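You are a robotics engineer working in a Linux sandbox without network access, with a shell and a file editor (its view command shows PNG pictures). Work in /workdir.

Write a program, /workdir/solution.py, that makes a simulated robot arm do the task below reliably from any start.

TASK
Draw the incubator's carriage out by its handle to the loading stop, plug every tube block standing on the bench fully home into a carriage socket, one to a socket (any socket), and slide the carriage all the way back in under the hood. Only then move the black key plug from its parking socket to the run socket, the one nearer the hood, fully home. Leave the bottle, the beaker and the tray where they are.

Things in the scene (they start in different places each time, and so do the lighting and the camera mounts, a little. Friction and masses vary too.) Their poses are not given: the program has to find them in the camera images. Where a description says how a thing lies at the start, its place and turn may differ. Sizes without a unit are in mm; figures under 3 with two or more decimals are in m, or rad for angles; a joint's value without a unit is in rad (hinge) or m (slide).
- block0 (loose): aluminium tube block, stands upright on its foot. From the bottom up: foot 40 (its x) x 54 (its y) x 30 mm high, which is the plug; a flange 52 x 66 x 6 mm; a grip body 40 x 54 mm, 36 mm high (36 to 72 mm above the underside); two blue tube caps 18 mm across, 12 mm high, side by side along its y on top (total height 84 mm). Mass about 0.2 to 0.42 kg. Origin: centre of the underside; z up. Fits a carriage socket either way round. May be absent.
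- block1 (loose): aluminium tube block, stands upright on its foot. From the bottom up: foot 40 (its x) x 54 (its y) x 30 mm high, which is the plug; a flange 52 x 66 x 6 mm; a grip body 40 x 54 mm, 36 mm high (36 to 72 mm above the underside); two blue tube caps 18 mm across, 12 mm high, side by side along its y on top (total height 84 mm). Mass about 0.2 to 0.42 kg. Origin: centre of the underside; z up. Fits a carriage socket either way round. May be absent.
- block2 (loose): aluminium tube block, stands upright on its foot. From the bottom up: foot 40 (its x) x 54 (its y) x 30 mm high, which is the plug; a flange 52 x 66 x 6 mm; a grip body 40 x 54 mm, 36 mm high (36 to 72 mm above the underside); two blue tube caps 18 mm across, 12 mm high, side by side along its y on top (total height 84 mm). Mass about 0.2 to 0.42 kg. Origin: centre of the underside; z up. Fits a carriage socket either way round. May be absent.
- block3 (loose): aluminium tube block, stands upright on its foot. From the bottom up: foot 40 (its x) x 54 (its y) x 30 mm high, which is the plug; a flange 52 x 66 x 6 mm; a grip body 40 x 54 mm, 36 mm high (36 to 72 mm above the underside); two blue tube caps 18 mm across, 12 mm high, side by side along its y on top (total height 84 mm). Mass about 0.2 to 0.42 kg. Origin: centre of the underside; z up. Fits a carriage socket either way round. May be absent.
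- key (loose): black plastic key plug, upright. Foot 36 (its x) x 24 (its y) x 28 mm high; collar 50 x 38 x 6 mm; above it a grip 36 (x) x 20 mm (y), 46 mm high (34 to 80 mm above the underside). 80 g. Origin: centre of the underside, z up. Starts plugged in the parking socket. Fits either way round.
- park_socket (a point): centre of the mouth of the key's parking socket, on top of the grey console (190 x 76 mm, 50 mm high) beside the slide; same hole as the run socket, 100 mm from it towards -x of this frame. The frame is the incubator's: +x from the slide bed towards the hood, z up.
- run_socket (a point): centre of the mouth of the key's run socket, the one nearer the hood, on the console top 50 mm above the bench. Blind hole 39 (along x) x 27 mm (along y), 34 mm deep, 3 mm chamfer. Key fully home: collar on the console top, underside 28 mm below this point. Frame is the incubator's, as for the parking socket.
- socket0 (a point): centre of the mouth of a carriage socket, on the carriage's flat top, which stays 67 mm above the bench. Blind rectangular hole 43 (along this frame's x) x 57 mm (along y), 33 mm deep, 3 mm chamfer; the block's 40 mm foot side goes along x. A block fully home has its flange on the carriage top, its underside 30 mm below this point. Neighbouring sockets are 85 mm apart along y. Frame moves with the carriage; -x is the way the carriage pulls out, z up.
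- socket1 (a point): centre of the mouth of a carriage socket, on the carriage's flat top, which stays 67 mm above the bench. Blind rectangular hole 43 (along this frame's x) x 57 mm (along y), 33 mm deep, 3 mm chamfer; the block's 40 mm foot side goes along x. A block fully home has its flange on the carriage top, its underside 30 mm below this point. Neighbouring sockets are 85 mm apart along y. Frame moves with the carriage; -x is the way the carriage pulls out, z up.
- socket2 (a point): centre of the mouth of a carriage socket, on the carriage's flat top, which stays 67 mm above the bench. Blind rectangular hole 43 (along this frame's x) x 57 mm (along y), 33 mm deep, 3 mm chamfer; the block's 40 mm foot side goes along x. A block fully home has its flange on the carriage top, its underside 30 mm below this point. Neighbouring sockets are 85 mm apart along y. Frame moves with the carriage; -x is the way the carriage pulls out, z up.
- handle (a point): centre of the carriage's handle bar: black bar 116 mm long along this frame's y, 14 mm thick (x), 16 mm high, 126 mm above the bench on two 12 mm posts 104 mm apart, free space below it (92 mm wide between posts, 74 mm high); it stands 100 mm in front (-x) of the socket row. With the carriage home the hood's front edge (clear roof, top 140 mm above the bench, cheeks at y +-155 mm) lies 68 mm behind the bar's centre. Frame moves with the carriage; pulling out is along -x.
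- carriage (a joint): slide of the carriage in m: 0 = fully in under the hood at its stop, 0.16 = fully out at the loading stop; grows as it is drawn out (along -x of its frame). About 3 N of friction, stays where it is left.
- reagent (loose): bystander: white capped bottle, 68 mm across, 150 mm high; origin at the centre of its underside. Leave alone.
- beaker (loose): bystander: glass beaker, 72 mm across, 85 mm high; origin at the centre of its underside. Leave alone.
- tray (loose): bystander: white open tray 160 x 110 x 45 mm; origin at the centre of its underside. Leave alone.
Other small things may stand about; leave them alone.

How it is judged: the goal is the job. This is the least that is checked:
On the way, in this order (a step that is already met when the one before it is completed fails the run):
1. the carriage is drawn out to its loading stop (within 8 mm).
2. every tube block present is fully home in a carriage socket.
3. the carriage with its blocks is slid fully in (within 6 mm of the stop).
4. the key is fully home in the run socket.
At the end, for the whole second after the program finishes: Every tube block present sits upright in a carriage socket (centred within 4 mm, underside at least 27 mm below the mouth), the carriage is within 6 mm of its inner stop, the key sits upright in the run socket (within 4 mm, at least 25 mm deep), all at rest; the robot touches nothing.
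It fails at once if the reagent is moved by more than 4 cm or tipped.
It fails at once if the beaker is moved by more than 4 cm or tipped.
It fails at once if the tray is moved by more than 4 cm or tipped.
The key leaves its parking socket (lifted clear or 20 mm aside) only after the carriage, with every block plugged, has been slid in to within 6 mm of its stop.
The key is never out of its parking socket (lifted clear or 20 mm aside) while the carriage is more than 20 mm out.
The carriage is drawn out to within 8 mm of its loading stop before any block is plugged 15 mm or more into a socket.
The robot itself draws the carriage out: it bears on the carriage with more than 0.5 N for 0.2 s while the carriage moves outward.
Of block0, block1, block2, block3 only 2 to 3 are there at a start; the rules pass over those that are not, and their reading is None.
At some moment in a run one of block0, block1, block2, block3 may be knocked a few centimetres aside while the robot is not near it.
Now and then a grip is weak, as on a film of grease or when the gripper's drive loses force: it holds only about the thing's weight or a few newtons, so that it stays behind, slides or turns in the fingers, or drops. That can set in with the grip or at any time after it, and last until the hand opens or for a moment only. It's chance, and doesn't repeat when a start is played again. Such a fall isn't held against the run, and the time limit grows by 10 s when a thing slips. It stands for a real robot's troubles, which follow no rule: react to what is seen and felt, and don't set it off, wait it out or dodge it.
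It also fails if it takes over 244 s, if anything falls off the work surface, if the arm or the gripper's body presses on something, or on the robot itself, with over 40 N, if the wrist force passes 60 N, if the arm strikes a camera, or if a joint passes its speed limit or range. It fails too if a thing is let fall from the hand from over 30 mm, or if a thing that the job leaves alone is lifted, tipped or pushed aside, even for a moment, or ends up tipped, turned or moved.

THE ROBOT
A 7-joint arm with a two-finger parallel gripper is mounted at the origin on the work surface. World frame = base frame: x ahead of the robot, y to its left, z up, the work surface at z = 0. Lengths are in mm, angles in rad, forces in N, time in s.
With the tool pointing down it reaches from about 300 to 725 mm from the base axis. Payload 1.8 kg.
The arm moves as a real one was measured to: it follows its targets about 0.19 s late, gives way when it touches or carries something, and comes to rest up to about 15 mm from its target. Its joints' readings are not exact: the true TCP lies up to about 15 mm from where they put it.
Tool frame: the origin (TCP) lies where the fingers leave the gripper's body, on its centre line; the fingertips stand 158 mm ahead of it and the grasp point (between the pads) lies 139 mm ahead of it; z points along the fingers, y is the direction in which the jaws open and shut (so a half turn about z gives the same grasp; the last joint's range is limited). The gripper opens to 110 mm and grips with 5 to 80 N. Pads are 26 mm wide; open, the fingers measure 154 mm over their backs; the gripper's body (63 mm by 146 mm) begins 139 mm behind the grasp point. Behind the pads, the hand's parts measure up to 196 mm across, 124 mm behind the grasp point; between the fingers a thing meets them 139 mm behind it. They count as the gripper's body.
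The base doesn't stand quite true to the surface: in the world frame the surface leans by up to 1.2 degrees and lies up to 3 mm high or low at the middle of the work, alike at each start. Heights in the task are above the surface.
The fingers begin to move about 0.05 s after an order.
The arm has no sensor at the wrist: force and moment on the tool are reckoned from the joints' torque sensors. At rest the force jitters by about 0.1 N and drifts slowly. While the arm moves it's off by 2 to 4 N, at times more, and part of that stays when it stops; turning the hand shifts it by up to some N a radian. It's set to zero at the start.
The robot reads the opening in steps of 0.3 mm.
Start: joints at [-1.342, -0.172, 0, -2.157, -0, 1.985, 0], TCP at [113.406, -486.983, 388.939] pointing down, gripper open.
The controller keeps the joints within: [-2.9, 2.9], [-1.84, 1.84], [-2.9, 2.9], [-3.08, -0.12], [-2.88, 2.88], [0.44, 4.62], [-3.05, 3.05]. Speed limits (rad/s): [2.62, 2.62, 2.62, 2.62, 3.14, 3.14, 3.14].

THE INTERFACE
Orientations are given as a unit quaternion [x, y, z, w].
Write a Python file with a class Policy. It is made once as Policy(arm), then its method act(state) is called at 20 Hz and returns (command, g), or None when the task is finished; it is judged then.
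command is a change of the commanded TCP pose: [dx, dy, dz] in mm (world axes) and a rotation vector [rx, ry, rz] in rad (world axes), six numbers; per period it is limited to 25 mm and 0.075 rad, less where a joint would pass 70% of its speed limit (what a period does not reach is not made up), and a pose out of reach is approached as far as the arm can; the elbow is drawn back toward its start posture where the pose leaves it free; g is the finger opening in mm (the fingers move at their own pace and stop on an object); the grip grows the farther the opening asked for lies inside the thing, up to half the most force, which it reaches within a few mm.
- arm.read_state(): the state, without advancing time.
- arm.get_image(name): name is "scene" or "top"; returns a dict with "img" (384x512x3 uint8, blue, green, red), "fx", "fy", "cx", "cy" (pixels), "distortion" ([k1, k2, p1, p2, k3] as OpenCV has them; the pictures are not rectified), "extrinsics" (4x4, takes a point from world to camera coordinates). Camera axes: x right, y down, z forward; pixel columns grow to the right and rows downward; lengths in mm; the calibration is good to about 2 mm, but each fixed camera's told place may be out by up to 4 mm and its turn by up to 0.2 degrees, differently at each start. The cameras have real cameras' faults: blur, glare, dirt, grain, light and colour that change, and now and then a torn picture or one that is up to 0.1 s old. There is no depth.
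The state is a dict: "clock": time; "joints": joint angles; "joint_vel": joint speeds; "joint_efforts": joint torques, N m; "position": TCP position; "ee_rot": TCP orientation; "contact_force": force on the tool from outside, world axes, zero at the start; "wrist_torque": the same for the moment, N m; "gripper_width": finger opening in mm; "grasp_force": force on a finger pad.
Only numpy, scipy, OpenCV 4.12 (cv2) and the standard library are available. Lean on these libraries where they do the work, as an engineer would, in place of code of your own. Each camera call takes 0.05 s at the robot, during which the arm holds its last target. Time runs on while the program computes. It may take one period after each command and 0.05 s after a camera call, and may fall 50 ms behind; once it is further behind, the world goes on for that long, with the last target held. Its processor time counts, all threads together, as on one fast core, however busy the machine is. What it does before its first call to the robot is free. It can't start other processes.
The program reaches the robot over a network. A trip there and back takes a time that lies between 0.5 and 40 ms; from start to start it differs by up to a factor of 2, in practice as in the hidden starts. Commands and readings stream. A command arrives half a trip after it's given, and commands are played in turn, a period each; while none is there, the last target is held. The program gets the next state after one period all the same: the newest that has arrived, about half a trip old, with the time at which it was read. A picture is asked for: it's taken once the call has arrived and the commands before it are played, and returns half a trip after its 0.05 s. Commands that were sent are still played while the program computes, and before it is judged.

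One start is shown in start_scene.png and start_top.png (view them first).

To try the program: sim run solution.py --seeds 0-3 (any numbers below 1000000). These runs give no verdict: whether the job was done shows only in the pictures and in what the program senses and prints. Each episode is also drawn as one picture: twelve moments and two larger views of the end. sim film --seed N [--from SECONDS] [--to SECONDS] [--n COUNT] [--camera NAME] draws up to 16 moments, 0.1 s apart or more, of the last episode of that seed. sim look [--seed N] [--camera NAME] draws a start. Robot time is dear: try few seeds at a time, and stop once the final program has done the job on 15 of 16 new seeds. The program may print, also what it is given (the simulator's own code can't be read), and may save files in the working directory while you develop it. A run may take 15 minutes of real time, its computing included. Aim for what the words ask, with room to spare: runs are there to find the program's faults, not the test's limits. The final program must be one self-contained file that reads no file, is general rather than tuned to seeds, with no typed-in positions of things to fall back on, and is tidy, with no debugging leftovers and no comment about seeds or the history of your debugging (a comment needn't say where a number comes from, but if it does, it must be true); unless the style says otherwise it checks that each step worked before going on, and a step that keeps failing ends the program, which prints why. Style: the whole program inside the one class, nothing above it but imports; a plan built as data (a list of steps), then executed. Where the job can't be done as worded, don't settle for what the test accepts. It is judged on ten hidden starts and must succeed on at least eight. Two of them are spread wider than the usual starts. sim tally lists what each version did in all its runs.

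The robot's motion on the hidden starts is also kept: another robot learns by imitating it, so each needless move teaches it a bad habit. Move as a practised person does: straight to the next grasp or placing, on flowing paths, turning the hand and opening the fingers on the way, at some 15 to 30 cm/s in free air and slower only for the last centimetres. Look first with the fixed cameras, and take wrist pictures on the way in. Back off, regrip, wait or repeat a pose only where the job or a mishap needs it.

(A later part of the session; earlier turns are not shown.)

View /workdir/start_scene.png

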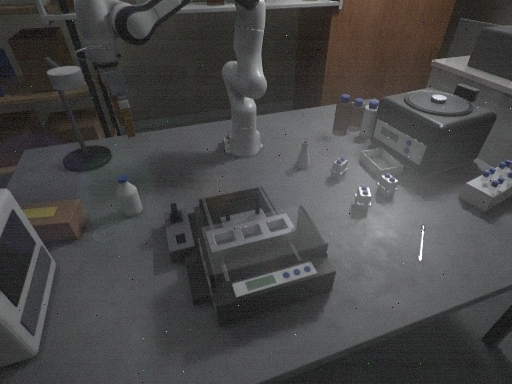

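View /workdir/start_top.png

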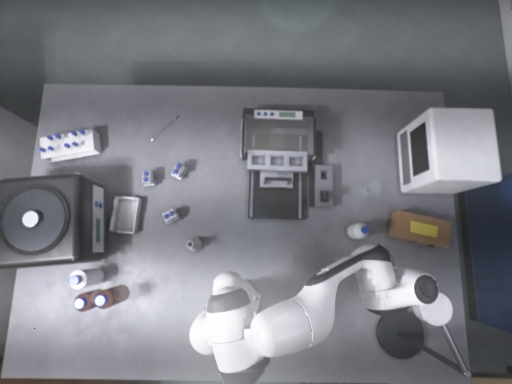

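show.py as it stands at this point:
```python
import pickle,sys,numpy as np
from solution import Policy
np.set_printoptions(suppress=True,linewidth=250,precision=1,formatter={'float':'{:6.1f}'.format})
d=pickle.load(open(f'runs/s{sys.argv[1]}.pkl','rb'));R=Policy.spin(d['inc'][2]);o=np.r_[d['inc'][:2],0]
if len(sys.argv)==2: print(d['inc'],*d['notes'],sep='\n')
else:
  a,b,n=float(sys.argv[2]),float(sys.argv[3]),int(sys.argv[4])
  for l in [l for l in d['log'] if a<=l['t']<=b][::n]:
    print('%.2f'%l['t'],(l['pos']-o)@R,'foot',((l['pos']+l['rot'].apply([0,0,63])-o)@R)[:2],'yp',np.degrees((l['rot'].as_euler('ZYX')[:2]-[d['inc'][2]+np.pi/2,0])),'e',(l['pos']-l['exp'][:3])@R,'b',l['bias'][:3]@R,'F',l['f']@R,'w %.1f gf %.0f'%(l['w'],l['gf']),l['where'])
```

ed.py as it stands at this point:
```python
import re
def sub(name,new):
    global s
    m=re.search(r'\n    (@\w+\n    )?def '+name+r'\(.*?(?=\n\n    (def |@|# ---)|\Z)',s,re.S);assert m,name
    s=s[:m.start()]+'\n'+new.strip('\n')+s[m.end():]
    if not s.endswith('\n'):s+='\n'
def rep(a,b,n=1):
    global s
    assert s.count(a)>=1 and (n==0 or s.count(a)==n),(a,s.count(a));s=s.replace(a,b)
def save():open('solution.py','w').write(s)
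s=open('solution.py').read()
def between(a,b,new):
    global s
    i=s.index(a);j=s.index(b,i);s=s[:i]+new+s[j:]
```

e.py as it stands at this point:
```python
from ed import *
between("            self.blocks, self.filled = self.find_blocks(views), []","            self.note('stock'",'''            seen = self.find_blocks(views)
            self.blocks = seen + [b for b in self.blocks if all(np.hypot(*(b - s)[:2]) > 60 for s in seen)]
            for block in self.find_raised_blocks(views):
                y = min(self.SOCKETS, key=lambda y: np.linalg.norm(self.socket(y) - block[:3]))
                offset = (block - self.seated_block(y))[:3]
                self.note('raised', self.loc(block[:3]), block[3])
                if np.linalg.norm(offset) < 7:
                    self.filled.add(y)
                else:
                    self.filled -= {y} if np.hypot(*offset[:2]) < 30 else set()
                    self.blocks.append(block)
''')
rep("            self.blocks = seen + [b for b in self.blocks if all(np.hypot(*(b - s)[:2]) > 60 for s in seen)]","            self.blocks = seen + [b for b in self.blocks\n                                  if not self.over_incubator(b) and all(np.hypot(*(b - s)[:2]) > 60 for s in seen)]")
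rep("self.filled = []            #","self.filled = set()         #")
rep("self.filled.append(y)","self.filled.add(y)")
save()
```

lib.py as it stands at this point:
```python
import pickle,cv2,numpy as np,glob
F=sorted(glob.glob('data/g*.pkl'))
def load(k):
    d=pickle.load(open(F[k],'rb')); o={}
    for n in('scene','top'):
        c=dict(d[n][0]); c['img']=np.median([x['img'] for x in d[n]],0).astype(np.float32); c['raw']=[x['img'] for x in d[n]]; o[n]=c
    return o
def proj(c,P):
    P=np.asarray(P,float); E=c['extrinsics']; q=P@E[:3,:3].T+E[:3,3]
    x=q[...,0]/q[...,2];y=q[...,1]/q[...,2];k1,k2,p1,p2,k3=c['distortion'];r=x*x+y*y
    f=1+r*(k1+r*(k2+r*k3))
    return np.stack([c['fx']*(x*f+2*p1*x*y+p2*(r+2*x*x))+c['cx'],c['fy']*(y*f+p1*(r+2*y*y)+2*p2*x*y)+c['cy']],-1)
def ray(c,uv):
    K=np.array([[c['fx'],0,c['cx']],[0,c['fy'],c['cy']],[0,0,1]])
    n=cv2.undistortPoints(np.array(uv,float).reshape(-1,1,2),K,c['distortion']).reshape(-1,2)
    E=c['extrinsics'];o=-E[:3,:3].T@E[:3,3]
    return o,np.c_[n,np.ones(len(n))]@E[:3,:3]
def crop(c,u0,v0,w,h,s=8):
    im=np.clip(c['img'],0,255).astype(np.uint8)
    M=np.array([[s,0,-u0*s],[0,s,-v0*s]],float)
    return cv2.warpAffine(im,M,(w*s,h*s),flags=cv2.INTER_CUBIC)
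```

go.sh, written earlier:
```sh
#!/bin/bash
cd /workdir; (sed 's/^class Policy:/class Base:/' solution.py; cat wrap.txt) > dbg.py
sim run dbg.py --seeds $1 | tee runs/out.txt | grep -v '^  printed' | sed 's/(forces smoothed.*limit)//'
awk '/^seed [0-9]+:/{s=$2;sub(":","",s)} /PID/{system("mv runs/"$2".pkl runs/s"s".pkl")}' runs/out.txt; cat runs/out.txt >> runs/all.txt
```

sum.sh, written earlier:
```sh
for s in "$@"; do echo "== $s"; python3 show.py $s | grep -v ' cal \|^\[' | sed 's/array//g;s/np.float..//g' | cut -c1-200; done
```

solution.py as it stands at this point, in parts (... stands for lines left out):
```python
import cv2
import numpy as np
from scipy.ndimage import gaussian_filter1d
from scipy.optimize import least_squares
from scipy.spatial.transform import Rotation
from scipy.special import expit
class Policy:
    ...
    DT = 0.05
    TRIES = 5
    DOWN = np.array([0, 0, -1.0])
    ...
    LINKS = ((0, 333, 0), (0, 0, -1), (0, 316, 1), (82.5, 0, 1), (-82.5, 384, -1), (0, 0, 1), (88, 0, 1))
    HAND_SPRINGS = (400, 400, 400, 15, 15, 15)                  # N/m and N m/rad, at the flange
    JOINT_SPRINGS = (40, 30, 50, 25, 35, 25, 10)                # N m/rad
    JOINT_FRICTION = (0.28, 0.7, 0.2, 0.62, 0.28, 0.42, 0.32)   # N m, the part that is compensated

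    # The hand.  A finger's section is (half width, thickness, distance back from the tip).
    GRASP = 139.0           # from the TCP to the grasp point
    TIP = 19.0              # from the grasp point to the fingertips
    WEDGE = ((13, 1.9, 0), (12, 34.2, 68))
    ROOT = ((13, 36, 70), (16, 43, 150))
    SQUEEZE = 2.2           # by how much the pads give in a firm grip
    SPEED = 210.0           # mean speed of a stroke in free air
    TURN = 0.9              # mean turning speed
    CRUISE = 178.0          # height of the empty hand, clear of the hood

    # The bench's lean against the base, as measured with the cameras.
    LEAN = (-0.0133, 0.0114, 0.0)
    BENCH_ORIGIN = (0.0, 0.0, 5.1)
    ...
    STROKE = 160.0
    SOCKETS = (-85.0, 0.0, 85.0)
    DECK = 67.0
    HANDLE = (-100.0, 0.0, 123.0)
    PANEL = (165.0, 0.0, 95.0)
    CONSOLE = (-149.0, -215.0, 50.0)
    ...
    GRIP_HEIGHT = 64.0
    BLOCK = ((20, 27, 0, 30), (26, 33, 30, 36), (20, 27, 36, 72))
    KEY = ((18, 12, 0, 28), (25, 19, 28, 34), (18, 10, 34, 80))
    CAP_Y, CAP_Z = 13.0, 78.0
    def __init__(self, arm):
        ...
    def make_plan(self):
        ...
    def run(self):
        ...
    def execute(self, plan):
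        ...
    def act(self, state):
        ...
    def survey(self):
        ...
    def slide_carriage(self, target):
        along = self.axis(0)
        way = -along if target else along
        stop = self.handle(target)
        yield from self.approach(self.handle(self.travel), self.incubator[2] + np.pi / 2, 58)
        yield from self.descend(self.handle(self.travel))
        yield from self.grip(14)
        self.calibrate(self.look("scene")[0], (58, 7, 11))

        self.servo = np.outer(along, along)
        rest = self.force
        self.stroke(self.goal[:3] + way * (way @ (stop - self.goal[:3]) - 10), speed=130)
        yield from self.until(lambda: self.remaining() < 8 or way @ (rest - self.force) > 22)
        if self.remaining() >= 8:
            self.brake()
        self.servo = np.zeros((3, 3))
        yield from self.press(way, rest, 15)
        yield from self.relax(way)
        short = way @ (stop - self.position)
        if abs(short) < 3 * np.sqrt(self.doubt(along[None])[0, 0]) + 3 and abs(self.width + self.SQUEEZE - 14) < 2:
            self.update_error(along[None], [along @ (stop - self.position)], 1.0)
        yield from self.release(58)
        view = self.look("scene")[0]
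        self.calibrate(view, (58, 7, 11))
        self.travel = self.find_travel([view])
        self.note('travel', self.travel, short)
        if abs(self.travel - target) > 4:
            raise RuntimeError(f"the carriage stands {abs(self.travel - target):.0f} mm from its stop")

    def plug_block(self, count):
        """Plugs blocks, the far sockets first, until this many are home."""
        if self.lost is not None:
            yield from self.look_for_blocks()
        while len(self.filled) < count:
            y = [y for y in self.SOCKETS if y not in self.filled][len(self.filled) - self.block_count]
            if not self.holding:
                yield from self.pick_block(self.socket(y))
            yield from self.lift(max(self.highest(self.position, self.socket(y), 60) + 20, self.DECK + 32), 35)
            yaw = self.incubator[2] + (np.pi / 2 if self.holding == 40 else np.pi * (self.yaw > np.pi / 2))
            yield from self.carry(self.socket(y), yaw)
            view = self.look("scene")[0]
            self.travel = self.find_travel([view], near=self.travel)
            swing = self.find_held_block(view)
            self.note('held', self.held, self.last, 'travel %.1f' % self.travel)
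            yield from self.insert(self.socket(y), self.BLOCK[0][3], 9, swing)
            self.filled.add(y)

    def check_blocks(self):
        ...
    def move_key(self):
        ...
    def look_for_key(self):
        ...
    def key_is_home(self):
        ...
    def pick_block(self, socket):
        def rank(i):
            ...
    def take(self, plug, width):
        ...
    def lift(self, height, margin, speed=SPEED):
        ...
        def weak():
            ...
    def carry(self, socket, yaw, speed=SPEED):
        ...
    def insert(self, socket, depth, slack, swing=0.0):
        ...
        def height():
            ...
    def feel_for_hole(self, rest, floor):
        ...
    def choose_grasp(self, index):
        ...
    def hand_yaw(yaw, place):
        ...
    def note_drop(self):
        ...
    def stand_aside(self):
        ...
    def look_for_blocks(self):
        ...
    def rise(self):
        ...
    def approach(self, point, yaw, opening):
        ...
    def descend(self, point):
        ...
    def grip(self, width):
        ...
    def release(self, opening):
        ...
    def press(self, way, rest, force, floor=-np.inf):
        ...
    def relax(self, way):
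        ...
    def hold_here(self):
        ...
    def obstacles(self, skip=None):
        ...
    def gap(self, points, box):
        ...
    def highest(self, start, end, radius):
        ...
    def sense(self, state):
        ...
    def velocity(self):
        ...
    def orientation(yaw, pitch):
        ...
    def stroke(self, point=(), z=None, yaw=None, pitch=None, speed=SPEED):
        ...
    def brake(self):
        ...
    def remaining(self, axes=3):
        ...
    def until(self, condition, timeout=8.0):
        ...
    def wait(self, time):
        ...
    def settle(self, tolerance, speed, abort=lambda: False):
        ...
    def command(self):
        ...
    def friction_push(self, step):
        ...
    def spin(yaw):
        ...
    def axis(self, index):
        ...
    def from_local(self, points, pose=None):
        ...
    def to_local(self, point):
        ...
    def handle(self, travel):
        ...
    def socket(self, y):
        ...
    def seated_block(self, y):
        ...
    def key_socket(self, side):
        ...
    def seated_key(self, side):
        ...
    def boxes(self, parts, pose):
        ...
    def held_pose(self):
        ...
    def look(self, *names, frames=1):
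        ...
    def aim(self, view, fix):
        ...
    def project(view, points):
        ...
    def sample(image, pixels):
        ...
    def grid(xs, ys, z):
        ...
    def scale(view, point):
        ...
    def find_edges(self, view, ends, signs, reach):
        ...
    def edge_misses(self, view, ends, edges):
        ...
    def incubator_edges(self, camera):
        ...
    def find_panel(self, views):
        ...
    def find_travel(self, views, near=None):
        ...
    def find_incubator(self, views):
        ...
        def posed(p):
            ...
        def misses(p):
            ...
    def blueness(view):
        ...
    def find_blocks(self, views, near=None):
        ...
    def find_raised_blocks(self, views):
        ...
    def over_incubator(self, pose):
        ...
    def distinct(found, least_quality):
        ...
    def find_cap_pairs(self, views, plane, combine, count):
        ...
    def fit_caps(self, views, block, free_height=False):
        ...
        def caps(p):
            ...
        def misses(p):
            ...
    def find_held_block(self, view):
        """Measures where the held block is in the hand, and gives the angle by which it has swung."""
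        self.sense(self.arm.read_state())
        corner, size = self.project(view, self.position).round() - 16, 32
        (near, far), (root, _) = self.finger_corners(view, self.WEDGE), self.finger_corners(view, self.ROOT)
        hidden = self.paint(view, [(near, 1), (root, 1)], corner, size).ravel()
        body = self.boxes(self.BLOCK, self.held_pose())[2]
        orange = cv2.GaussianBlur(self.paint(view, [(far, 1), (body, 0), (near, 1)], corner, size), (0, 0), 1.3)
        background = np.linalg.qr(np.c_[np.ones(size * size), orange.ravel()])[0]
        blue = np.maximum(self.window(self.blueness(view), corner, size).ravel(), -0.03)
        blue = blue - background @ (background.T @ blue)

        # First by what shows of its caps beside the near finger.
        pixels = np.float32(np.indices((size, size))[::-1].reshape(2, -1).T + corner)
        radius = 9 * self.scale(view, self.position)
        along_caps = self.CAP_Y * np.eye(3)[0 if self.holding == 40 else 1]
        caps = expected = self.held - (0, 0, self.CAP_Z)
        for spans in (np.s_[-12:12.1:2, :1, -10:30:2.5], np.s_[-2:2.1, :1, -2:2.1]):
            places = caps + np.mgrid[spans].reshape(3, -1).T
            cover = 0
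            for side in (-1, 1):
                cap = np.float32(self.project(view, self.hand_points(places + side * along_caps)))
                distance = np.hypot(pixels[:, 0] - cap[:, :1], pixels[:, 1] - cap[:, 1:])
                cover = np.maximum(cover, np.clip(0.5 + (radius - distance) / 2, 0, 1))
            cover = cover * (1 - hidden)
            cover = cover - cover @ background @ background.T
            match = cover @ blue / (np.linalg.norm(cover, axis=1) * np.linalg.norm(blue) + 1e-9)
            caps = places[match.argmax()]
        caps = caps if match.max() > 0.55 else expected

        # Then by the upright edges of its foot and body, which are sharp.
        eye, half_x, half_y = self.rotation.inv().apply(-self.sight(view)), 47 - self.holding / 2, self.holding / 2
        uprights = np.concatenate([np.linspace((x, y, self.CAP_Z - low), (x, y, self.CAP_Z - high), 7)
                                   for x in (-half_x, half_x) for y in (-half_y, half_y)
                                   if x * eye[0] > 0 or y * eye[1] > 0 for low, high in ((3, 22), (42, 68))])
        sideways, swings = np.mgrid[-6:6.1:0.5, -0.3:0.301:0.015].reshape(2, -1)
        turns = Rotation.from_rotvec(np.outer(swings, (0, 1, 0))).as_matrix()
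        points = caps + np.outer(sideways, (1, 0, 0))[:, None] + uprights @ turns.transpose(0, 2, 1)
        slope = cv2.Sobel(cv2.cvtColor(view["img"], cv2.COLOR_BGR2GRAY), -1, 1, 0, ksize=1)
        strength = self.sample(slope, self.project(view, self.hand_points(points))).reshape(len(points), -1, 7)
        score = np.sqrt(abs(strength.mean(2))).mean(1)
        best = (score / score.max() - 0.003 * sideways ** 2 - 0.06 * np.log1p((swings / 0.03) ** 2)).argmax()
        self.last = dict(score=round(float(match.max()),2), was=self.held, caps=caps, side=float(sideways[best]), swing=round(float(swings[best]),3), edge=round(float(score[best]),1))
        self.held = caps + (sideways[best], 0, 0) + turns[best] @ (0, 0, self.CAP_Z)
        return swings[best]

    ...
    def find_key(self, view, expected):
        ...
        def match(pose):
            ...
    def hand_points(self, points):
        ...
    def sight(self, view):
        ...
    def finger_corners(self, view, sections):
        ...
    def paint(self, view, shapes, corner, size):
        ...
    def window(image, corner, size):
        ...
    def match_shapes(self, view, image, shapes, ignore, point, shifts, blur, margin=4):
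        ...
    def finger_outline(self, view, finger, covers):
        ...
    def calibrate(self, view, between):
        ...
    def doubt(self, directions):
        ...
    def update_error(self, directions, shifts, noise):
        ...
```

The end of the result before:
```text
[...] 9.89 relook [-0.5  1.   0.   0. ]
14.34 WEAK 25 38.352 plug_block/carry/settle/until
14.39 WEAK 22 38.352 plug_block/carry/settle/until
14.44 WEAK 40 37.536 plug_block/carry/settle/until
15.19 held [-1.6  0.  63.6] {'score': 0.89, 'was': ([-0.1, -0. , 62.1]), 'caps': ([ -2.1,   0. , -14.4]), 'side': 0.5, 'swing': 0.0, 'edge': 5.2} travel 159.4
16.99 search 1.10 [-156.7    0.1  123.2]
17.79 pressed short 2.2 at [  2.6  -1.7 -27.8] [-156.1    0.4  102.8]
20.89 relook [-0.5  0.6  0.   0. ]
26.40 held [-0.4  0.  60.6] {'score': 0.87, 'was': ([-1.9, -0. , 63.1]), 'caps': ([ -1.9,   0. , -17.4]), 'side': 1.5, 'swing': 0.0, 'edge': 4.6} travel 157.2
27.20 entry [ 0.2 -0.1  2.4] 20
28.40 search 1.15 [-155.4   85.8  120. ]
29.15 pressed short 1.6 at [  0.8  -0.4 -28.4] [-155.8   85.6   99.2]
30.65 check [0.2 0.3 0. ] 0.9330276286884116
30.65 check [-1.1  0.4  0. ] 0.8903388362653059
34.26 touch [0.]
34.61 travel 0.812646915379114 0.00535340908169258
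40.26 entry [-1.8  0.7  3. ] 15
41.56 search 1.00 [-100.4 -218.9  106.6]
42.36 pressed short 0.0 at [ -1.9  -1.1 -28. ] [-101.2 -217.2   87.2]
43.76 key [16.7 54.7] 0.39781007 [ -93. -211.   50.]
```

```bash
cd /workdir && cp runs/s{8,9,10,11}.pkl keep/; for a in "9 14.8 17" "10 33.4 35.6" "11 15.4 17.5" "11 26.9 28.9"; do echo $a; python3 show.py $a 2 | cut -c1-150; done
```

```text
9 14.8 17
14.84 [-159.1  -85.3  148.8] foot [-159.9  -85.2] yp [  -0.2   -0.1] e [  -1.2    0.2   10.7] b [   3.0   -0.0    7.9] F [  -4.5    1.3   -3.5] w 37.8
14.94 [-159.1  -85.6  145.1] foot [-160.0  -85.4] yp [  -0.2   -0.1] e [  -1.2   -0.0   10.5] b [   3.2   -0.0    7.5] F [  -4.0    1.2   -3.0] w 37.8
15.04 [-158.7  -85.3  140.7] foot [-159.7  -85.1] yp [  -0.2   -0.2] e [  -0.8    0.2    9.6] b [   3.4   -0.1    7.2] F [  -4.6    1.3   -2.8] w 37.8
15.14 [-158.3  -84.9  136.2] foot [-159.3  -84.6] yp [  -0.1   -0.2] e [  -0.4    0.6    8.6] b [   3.4   -0.3    7.0] F [  -3.9    2.1   -2.6] w 37.8
15.24 [-157.9  -84.5  131.9] foot [-158.9  -84.2] yp [  -0.1   -0.3] e [  -0.0    1.0    7.8] b [   3.4   -0.5    7.0] F [  -4.4    1.6   -2.4] w 37.8
15.34 [-157.3  -84.9  129.4] foot [-158.2  -84.6] yp [  -0.1   -0.3] e [  -0.6    0.4    4.9] b [   3.4   -0.5    7.0] F [  -5.3    2.4    1.4] w 37.8
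15.44 [-156.9  -85.1  129.4] foot [-157.7  -84.7] yp [  -0.1   -0.3] e [  -1.5   -2.4    4.9] b [   3.4   -0.5    7.0] F [  -5.5    2.0    0.7] w 37.8
15.54 [-156.8  -84.8  129.5] foot [-157.5  -84.5] yp [  -0.1   -0.3] e [   0.6   -5.3    4.8] b [   3.4   -0.5    7.0] F [  -5.9    0.7    0.7] w 37.8
15.64 [-156.6  -84.3  129.5] foot [-157.3  -84.0] yp [  -0.1   -0.3] e [   4.6   -4.3    4.1] b [   3.4   -0.5    7.0] F [  -7.2   -0.2    1.8] w 37.8
15.74 [-156.7  -83.4  129.6] foot [-157.5  -83.1] yp [  -0.0   -0.4] e [   7.4   -0.6    4.1] b [   3.4   -0.5    7.0] F [  -5.2    0.4    0.4] w 37.8
15.84 [-157.0  -82.5  129.5] foot [-157.6  -82.1] yp [   0.0   -0.4] e [   7.9    4.6    4.6] b [   3.4   -0.5    7.0] F [  -4.0    1.0   -0.4] w 37.8
15.94 [-157.4  -83.0  129.4] foot [-157.9  -82.5] yp [  -0.0   -0.4] e [   5.4    8.3    5.0] b [   3.4   -0.5    7.0] F [  -4.0    2.7   -0.4] w 37.8
16.04 [-158.2  -84.7  129.3] foot [-158.6  -84.2] yp [  -0.1   -0.4] e [   0.3    8.7    5.4] b [   3.4   -0.5    7.0] F [  -3.8    2.7   -0.4] w 37.8
16.14 [-159.6  -87.5  128.9] foot [-160.0  -86.9] yp [  -0.2   -0.5] e [  -6.0    5.2    6.7] b [   3.4   -0.5    7.0] F [  -4.3    3.0   -3.5] w 37.8
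16.24 [-159.5  -89.2  127.0] foot [-160.0  -88.6] yp [  -0.2   -0.6] e [  -9.7   -0.3    6.9] b [   3.4   -0.5    7.0] F [  -5.6    4.6   -2.7] w 37.8
16.34 [-157.2  -88.2  124.2] foot [-157.9  -87.5] yp [  -0.0   -0.6] e [  -8.3   -4.8    6.1] b [   3.4   -0.5    7.0] F [  -5.9    1.3   -2.9] w 37.8
16.44 [-155.9  -86.0  120.4] foot [-156.8  -85.1] yp [   0.1   -0.8] e [   0.0    0.0    5.5] b [   3.4   -0.5    7.0] F [  -6.9    0.9   -3.0] w 37.8
16.54 [-155.7  -84.7  118.0] foot [-156.9  -84.0] yp [   0.1   -0.7] e [   0.2    1.2    8.1] b [   3.4   -0.5    7.0] F [  -7.3   -1.6   -2.0] w 37.8
16.64 [-155.9  -84.8  116.8] foot [-157.0  -84.2] yp [   0.2   -0.6] e [  -0.0    1.2   11.9] b [   3.4   -0.5    7.0] F [  -6.8   -0.0   -2.2] w 37.8
16.74 [-156.2  -84.8  113.8] foot [-157.1  -84.3] yp [   0.1   -0.5] e [  -0.3    1.1   13.9] b [   3.4   -0.5    7.0] F [  -5.5    0.7   -2.1] w 37.8
16.84 [-156.3  -84.8  108.7] foot [-157.1  -84.2] yp [   0.1   -0.5] e [   0.7    0.6   13.8] b [   3.4   -0.5    7.0] F [  -5.8    0.8   -2.1] w 37.8
16.94 [-156.4  -84.8  102.6] foot [-157.2  -84.2] yp [   0.1   -0.5] e [   3.0   -0.4   12.7] b [   3.4   -0.5    7.0] F [  -4.4    0.8   -2.4] w 37.8
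10 33.4 35.6
33.44 [-158.9   84.1  148.3] foot [-159.8   83.9] yp [  -0.3    0.2] e [  -0.5    1.0   11.7] b [   2.1    1.6   10.2] F [   0.4   -1.6   -1.7] w 37.8
33.54 [-159.5   84.1  144.5] foot [-160.4   83.9] yp [  -0.3    0.2] e [  -1.1    0.9   11.4] b [   2.4    1.4    9.6] F [   0.9   -1.9   -2.2] w 37.8
33.64 [-159.7   84.1  140.0] foot [-160.8   83.9] yp [  -0.2    0.2] e [  -1.4    0.9    9.1] b [   2.7    1.2    9.1] F [   2.5   -1.4   -2.3] w 37.8
33.74 [-159.7   84.0  135.3] foot [-160.8   83.8] yp [  -0.2    0.1] e [  -1.4    0.8    5.5] b [   3.0    1.1    8.9] F [   2.5   -1.9   -2.5] w 37.8
33.84 [-159.7   83.9  131.5] foot [-160.8   83.8] yp [  -0.2    0.1] e [  -1.3    0.8    2.7] b [   3.3    0.9    8.9] F [   2.6   -2.0   -2.7] w 37.8
33.94 [-159.0   83.8  130.5] foot [-160.0   83.7] yp [  -0.1    0.1] e [  -1.8    0.1    1.5] b [   3.3    0.9    8.9] F [   2.3   -2.2    0.6] w 37.8
34.04 [-158.7   83.8  130.5] foot [-159.6   83.8] yp [  -0.1    0.0] e [  -2.2   -2.6    2.3] b [   3.3    0.9    8.9] F [   2.4   -2.5    0.0] w 37.8
34.14 [-158.5   84.2  130.6] foot [-159.4   84.2] yp [  -0.1   -0.0] e [   0.5   -5.0    3.8] b [   3.3    0.9    8.9] F [   2.5   -2.7   -1.3] w 37.8
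34.24 [-158.3   85.9  130.6] foot [-159.2   86.0] yp [   0.1   -0.1] e [   4.4   -2.0    5.1] b [   3.3    0.9    8.9] F [   2.7   -3.7   -1.2] w 37.8
34.34 [-158.0   88.7  130.5] foot [-158.8   88.8] yp [   0.2   -0.1] e [   7.0    4.1    5.3] b [   3.3    0.9    8.9] F [   3.1   -3.6    1.1] w 37.8
34.44 [-157.9   89.7  130.4] foot [-158.5   89.9] yp [   0.3   -0.2] e [   7.0    9.5    5.3] b [   3.3    0.9    8.9] F [   3.3   -3.8    0.8] w 37.8
34.54 [-158.3   88.6  130.3] foot [-158.8   88.8] yp [   0.2   -0.2] e [   3.8   12.0    5.4] b [   3.3    0.9    8.9] F [   3.4   -2.1    0.3] w 37.8
34.64 [-158.5   85.5  130.2] foot [-159.0   85.7] yp [  -0.0   -0.2] e [  -1.0   10.3    6.0] b [   3.3    0.9    8.9] F [   2.6   -1.2    0.0] w 37.8
34.74 [-158.3   81.2  129.9] foot [-158.8   81.4] yp [  -0.2   -0.2] e [  -5.6    4.2    7.4] b [   3.3    0.9    8.9] F [   2.9   -1.2   -3.0] w 37.8
34.84 [-158.4   78.6  127.9] foot [-159.1   78.9] yp [  -0.2   -0.3] e [  -8.7   -2.7    7.2] b [   3.3    0.9    8.9] F [   2.6    1.5   -1.8] w 37.8
34.94 [-157.2   80.0  125.3] foot [-158.1   80.3] yp [  -0.1   -0.3] e [  -7.3   -6.9    6.3] b [   3.3    0.9    8.9] F [   2.5   -1.5   -1.7] w 37.8
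35.04 [-155.8   82.2  122.0] foot [-156.9   82.5] yp [   0.0   -0.3] e [  -2.2   -9.3    4.5] b [   3.3    0.9    8.9] F [   1.1   -3.0   -1.1] w 37.8
35.14 [-155.9   84.4  118.7] foot [-157.1   84.6] yp [   0.0   -0.2] e [  -0.0    0.6    6.2] b [   3.3    0.9    8.9] F [   2.1   -5.6   -2.2] w 37.8
35.24 [-156.0   84.4  117.7] foot [-157.2   84.5] yp [   0.1   -0.0] e [  -0.1    0.7   10.2] b [   3.3    0.9    8.9] F [   2.2   -5.0   -1.0] w 37.8
35.34 [-156.2   84.1  115.8] foot [-157.3   84.1] yp [   0.1   -0.1] e [  -0.3    0.3   13.3] b [   3.3    0.9    8.9] F [   1.9   -2.5   -1.1] w 37.8
35.44 [-156.3   84.0  111.6] foot [-157.4   84.1] yp [   0.0   -0.1] e [  -0.5    0.2   14.1] b [   3.3    0.9    8.9] F [   1.9   -2.0   -0.9] w 37.8
35.54 [-156.5   84.0  105.9] foot [-157.5   84.0] yp [   0.0   -0.1] e [   0.6    0.2   13.4] b [   3.3    0.9    8.9] F [   2.1   -1.6   -1.4] w 37.8
11 15.4 17.5
15.44 [-158.8    1.4  150.1] foot [-159.6    1.0] yp [   0.1    0.4] e [  -0.1   -0.7    9.4] b [   4.0    1.2    6.9] F [   0.4    2.2    0.2] w 37.5
15.54 [-158.4    2.1  147.4] foot [-159.3    1.6] yp [   0.2    0.4] e [   0.3   -0.0   10.3] b [   4.0    1.1    6.4] F [   0.5    2.7    0.6] w 37.5
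15.64 [-158.1    2.6  143.5] foot [-159.1    2.1] yp [   0.2    0.4] e [   0.6    0.4    9.9] b [   3.8    1.1    6.1] F [   1.8    3.0    0.4] w 37.5
15.74 [-158.1    2.6  139.1] foot [-159.1    2.1] yp [   0.2    0.4] e [   0.6    0.4    8.9] b [   3.7    1.0    5.9] F [   2.2    2.5    0.2] w 37.5
15.84 [-158.3    2.3  134.7] foot [-159.4    1.9] yp [   0.1    0.4] e [   0.4    0.2    8.0] b [   3.6    0.9    5.8] F [   1.8    2.4    0.4] w 37.5
15.94 [-157.7    1.8  132.7] foot [-158.6    1.3] yp [   0.1    0.4] e [  -0.1   -0.9    4.0] b [   3.6    0.9    5.8] F [   0.4    3.0    6.4] w 37.5
16.04 [-157.2    1.8  132.8] foot [-158.0    1.4] yp [  -0.0    0.4] e [  -0.2   -3.7    3.2] b [   3.6    0.9    5.8] F [  -0.0    2.7    5.2] w 37.5
16.14 [-156.9    2.2  132.9] foot [-157.7    1.8] yp [  -0.2    0.3] e [   2.6   -5.9    2.5] b [   3.6    0.9    5.8] F [  -1.3    1.3    5.4] w 37.5
16.24 [-156.9    3.1  133.2] foot [-157.6    2.7] yp [  -0.2    0.3] e [   6.3   -3.7    2.6] b [   3.6    0.9    5.8] F [  -0.6    0.8    3.3] w 37.5
16.34 [-157.1    5.1  133.3] foot [-157.9    4.8] yp [  -0.1    0.2] e [   8.3    1.7    4.1] b [   3.6    0.9    5.8] F [   2.3    1.5    1.0] w 37.5
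16.44 [-157.7    6.3  133.2] foot [-158.4    6.0] yp [  -0.0    0.2] e [   7.5    7.3    5.3] b [   3.6    0.9    5.8] F [   2.5    2.1    1.3] w 37.5
16.54 [-158.4    4.8  132.8] foot [-158.9    4.6] yp [  -0.2    0.2] e [   3.9    9.3    5.9] b [   3.6    0.9    5.8] F [   1.4    3.5    2.7] w 37.5
16.64 [-158.6    1.4  132.8] foot [-159.1    1.3] yp [  -0.3    0.2] e [  -1.0    7.2    7.0] b [   3.6    0.9    5.8] F [   2.0    4.2    1.5] w 37.5
16.74 [-159.9   -2.4  131.3] foot [-160.5   -2.5] yp [  -0.4    0.1] e [  -7.0    1.5    8.1] b [   3.6    0.9    5.8] F [   1.2    5.1   -0.8] w 37.5
16.84 [-160.0   -2.0  128.5] foot [-160.8   -1.9] yp [  -0.3   -0.1] e [  -9.9   -2.6    7.7] b [   3.6    0.9    5.8] F [   0.1    4.1   -0.7] w 37.5
16.94 [-157.3   -0.9  125.2] foot [-158.2   -0.9] yp [  -0.1   -0.0] e [  -6.9   -7.1    7.0] b [   3.6    0.9    5.8] F [   0.2    2.2   -1.1] w 37.5
17.04 [-156.6    1.7  120.9] foot [-157.8    1.7] yp [  -0.0   -0.0] e [   0.0    1.6    7.6] b [   3.6    0.9    5.8] F [  -0.7    1.4   -1.0] w 37.5
17.14 [-156.5    2.8  117.3] foot [-157.9    2.8] yp [  -0.0   -0.0] e [   0.2    2.6    9.1] b [   3.6    0.9    5.8] F [  -1.5   -2.0    0.2] w 37.5
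17.24 [-156.8    1.2  114.1] foot [-158.1    1.3] yp [  -0.2   -0.0] e [  -0.1    1.1   10.9] b [   3.6    0.9    5.8] F [   0.3    1.9   -0.6] w 37.5
17.34 [-157.1    0.7  110.0] foot [-158.2    0.7] yp [  -0.2   -0.0] e [  -0.4    0.6   11.8] b [   3.6    0.9    5.8] F [  -0.2    1.8   -1.5] w 37.5
17.44 [-157.2    0.5  105.1] foot [-158.3    0.5] yp [  -0.1    0.0] e [   1.9   -0.1   11.9] b [   3.6    0.9    5.8] F [   0.4    1.8   -1.6] w 37.5
11 26.9 28.9
26.90 [-156.8   85.5  143.1] foot [-157.6   84.9] yp [  -0.0    0.6] e [  -0.2   -0.5   10.3] b [   3.3    2.5    5.6] F [   0.6    1.7   -0.1] w 37.8
27.00 [-156.5   85.5  138.5] foot [-157.4   84.9] yp [  -0.1    0.6] e [   0.1   -0.5    9.2] b [   3.3    2.6    5.4] F [   1.0    2.3   -0.2] w 37.8
27.10 [-156.4   85.7  134.0] foot [-157.3   85.0] yp [  -0.1    0.6] e [   0.2   -0.3    8.2] b [   3.2    2.6    5.3] F [   0.4    2.3   -0.3] w 37.8
27.20 [-156.4   85.9  130.0] foot [-157.3   85.2] yp [  -0.0    0.6] e [   0.2   -0.1    7.6] b [   3.2    2.6    5.3] F [   1.2    2.0   -0.3] w 37.8
27.30 [-155.8   85.0  128.8] foot [-156.5   84.4] yp [  -0.1    0.6] e [  -0.3   -1.5    5.0] b [   3.2    2.6    5.3] F [  -0.0    2.2    4.0] w 37.8
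27.40 [-155.8   85.0  128.6] foot [-156.6   84.4] yp [  -0.2    0.5] e [  -1.0   -4.3    4.5] b [   3.2    2.6    5.3] F [   0.2    2.2    4.3] w 37.8
27.50 [-155.7   85.5  128.7] foot [-156.4   84.9] yp [  -0.1    0.5] e [   1.8   -6.4    3.8] b [   3.2    2.6    5.3] F [  -0.5    0.5    5.0] w 37.8
27.60 [-155.5   86.2  129.0] foot [-156.3   85.6] yp [  -0.1    0.5] e [   5.5   -4.4    3.0] b [   3.2    2.6    5.3] F [  -0.9   -1.2    4.4] w 37.8
27.70 [-155.7   87.9  129.3] foot [-156.5   87.4] yp [   0.1    0.5] e [   7.6    0.7    4.7] b [   3.2    2.6    5.3] F [   1.8    0.5    1.1] w 37.8
27.80 [-156.4   90.1  129.2] foot [-157.1   89.6] yp [   0.3    0.4] e [   6.7    7.3    5.6] b [   3.2    2.6    5.3] F [   1.5    1.1    2.0] w 37.8
27.90 [-156.8   89.3  128.9] foot [-157.3   88.9] yp [   0.2    0.4] e [   3.3   10.0    6.1] b [   3.2    2.6    5.3] F [   1.5    2.7    2.7] w 37.8
28.00 [-156.9   86.4  128.8] foot [-157.3   86.0] yp [  -0.1    0.4] e [  -1.4    8.4    6.3] b [   3.2    2.6    5.3] F [   1.1    3.8    2.6] w 37.8
28.10 [-157.2   82.6  128.4] foot [-157.7   82.2] yp [  -0.2    0.4] e [  -6.4    2.7    7.3] b [   3.2    2.6    5.3] F [   1.3    4.8    0.2] w 37.8
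28.20 [-157.3   82.4  126.2] foot [-158.1   82.2] yp [  -0.3    0.1] e [  -9.4   -2.1    7.0] b [   3.2    2.6    5.3] F [   0.3    4.3    0.2] w 37.8
28.30 [-155.9   83.5  123.7] foot [-156.9   83.4] yp [  -0.1    0.1] e [  -7.6   -6.5    5.9] b [   3.2    2.6    5.3] F [  -0.0    2.2    1.7] w 37.8
28.40 [-155.4   85.8  120.0] foot [-156.6   85.6] yp [   0.1    0.2] e [   0.0    0.0    5.2] b [   3.2    2.6    5.3] F [  -1.4    0.0    1.5] w 37.8
28.50 [-155.3   86.7  117.3] foot [-156.6   86.4] yp [   0.1    0.2] e [   0.1    0.9    7.6] b [   3.2    2.6    5.3] F [  -2.0   -1.9    1.6] w 37.8
28.60 [-155.5   85.8  116.1] foot [-156.8   85.6] yp [   0.0    0.2] e [  -0.1    0.1   11.4] b [   3.2    2.6    5.3] F [  -1.7    1.0    1.8] w 37.8
28.70 [-155.9   85.1  113.4] foot [-157.0   84.9] yp [  -0.1    0.2] e [  -0.6   -0.6   13.6] b [   3.2    2.6    5.3] F [  -0.6    3.0    0.7] w 37.8
28.80 [-156.1   85.3  108.7] foot [-157.0   85.1] yp [  -0.0    0.2] e [   0.5   -0.5   14.0] b [   3.2    2.6    5.3] F [  -0.4    2.3    1.2] w 37.8
28.90 [-156.1   85.4  102.9] foot [-157.0   85.2] yp [  -0.0    0.2] e [   3.0   -0.5   13.2] b [   3.2    2.6    5.3] F [   0.3    1.8    1.4] w 37.8
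```

```bash
cd /workdir && cat > e.py <<'EOF'
from ed import *
rep("[along @ (stop - self.position)], 1.0)","[along @ (stop + self.GIVE * way - self.position)], 1.0)")
rep("    SPEED = 210.0 ","    GIVE = 1.0              # by how much the hand seems to pass a stop that it has pressed on\n    SPEED = 210.0 ")
rep("self.held = caps + (sideways[best], 0, 0) + turns[best] @ (0, 0, self.CAP_Z)","self.held = caps + (sideways[best], 0, 0) + turns[best] @ (0, 0, above)")
rep("caps = expected = self.held - (0, 0, self.CAP_Z)","above = self.CAP_Z + 3      # mostly their upper part shows\n        caps = expected = self.held - (0, 0, above)")
rep("(x, y, self.CAP_Z - low), (x, y, self.CAP_Z - high)","(x, y, above - low), (x, y, above - high)")
rep("((3, 22), (42, 68))","((6, 25), (45, 70))")
rep("self.BLOCK[0][3], 9, swing)","self.BLOCK[0][3], 8, swing)")
save()
EOF
python3 e.py
cat > inj.txt <<'EOF'

Wrapped=Policy
class Policy(Wrapped):
    todo=None; till=-1
    def act(s,st):
        if s.todo is None: s.todo=list(INJ)
        if st['clock']<s.till+0.15: st=dict(st,grasp_force=40)
        r=super().act(st)
        if r is None: return r
        if s.todo and s.holding and st['clock']>s.till+1 and eval(s.todo[0],dict(s=s,np=np,w=s.stack(),z=s.position[2]-s.held[2],d=np.hypot(*(s.position-s.source[:3])[:2]),l=s.loc(s.position))):
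            s.note('INJECT',s.todo.pop(0)); s.till=st['clock']+(0.7 if 'lift' in s.stack() else 0.25); s.g=s.holding+2
        return (r[0],s.g) if st['clock']<s.till else r
EOF
sed -i 's/cat wrap.txt)/cat wrap.txt; [ -n "$2" ] \&\& { echo "INJ=$2"; cat inj.txt; } )/' go.sh
./go.sh 8 "[\"'lift' in w\", \"'insert' in w and z<85\", \"'carry' in w and d>60 and len(s.filled)==1\", \"s.holding==36 and 'lift' in w\", \"s.holding==36 and d>45\"]"; sh sum.sh 8
```

```text
seed 8: ran (42.06 s, 1.6 s of it while the program computed)
  peaks : {'wrist_N': 16.69, 'joint_speed': 0.58}
    11.5 s, plug block 1: it slipped out of the fingers
    17.2 s, plug block 1: it slipped out of the fingers
    24.4 s, plug block 2: the jaws closed on 46 mm, not 54 mm, with 0 N
    34.3 s, plug block 2: it slipped out of the fingers
    36.6 s, plug block 2: a block is nowhere to be seen standing upright
    38.5 s, plug block 2: a block is nowhere to be seen standing upright
    40.2 s, plug block 2: a block is nowhere to be seen standing upright
    giving up: could not plug block 2 in 5 tries
    PID 19886 dq [ 5.7  5.4  3.6 -6.4  3.4 -3.1 -0. ] [-0.   1.  -0.3]
seed 8 drawn, picture: /workdir/pics/film_43_8.png
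1 run
== 8
7.60 touch [-6.7]
7.95 travel 157.65834080576883 5.70097585534976
9.15 relook [ 0.1 -0.2  0.   0. ]
10.70 INJECT 'lift' in w
12.26 relook [ 0.  -0.1  0.   0. ]
16.51 held [-0.6  0.  65.3] {'score': 0.87, 'was': ([-2.1,  0. , 62.8]), 'caps': ([ -0.1,   0. , -15.7]), 'side': -0.5, 'swing': 0.0, 'edge': 8.7} travel 158.7
16.81 INJECT 'insert' in w and z<85
19.07 raised [-159.1  -87.1   36.9] 0.05798674265626121
19.07 stock [([531.7, 319.2,   0. ,   1.6]), ([449.6, 400.6,   0. ,   0.9]), ([527.3, 248.3,   0. ,   1.5])] {-85.0}
27.90 raised [-159.  -87.   37.] 0.06179672109592669
27.90 stock [([531.7, 319.2,   0. ,   1.6]), ([449.6, 400.7,   0. ,   0.9])] {-85.0}
30.85 relook [-1.  -0.3  0.  -0. ]
33.91 INJECT 'carry' in w and d>60 and len(s.filled)==1
36.61 raised [-159.   -87.1   36.9] 0.062163616217366074
36.61 stock [([449.6, 400.7,   0. ,   0.9])] {-85.0}
38.47 raised [-159.1  -87.1   36.9] 0.05788573387328834
38.47 stock [([449.5, 400.6,   0. ,   0.9])] {-85.0}
40.23 raised [-159.1  -87.1   36.9] 0.057224681048483106
40.23 stock [([449.5, 400.7,   0. ,   0.9])] {-85.0}
```

View /workdir/pics/film_43_8.png

```bash
cd /workdir && cp runs/s8.pkl keep/top8.pkl; cat > t9.py <<'EOF'
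import pickle,sys,numpy as np,cv2
from solution import Policy
from lib import crop
d=pickle.load(open(f'runs/s{sys.argv[1]}.pkl','rb'));p=Policy(None);T=[]
c=[float(x) for x in sys.argv[2:4]]+[40]
for sh in [x for x in d['shots'] if x['who'] in('survey','look_for_blocks') and len(x['views'])==2][:4]:
  T.append(np.vstack([crop(v,*(p.project(v,c).round()-(55,45)),110,90,4) for v in sh['views']]))
cv2.imwrite('pics/a.png',np.hstack(T))
EOF
python3 t9.py 8 480 230
```

View /workdir/pics/a.png

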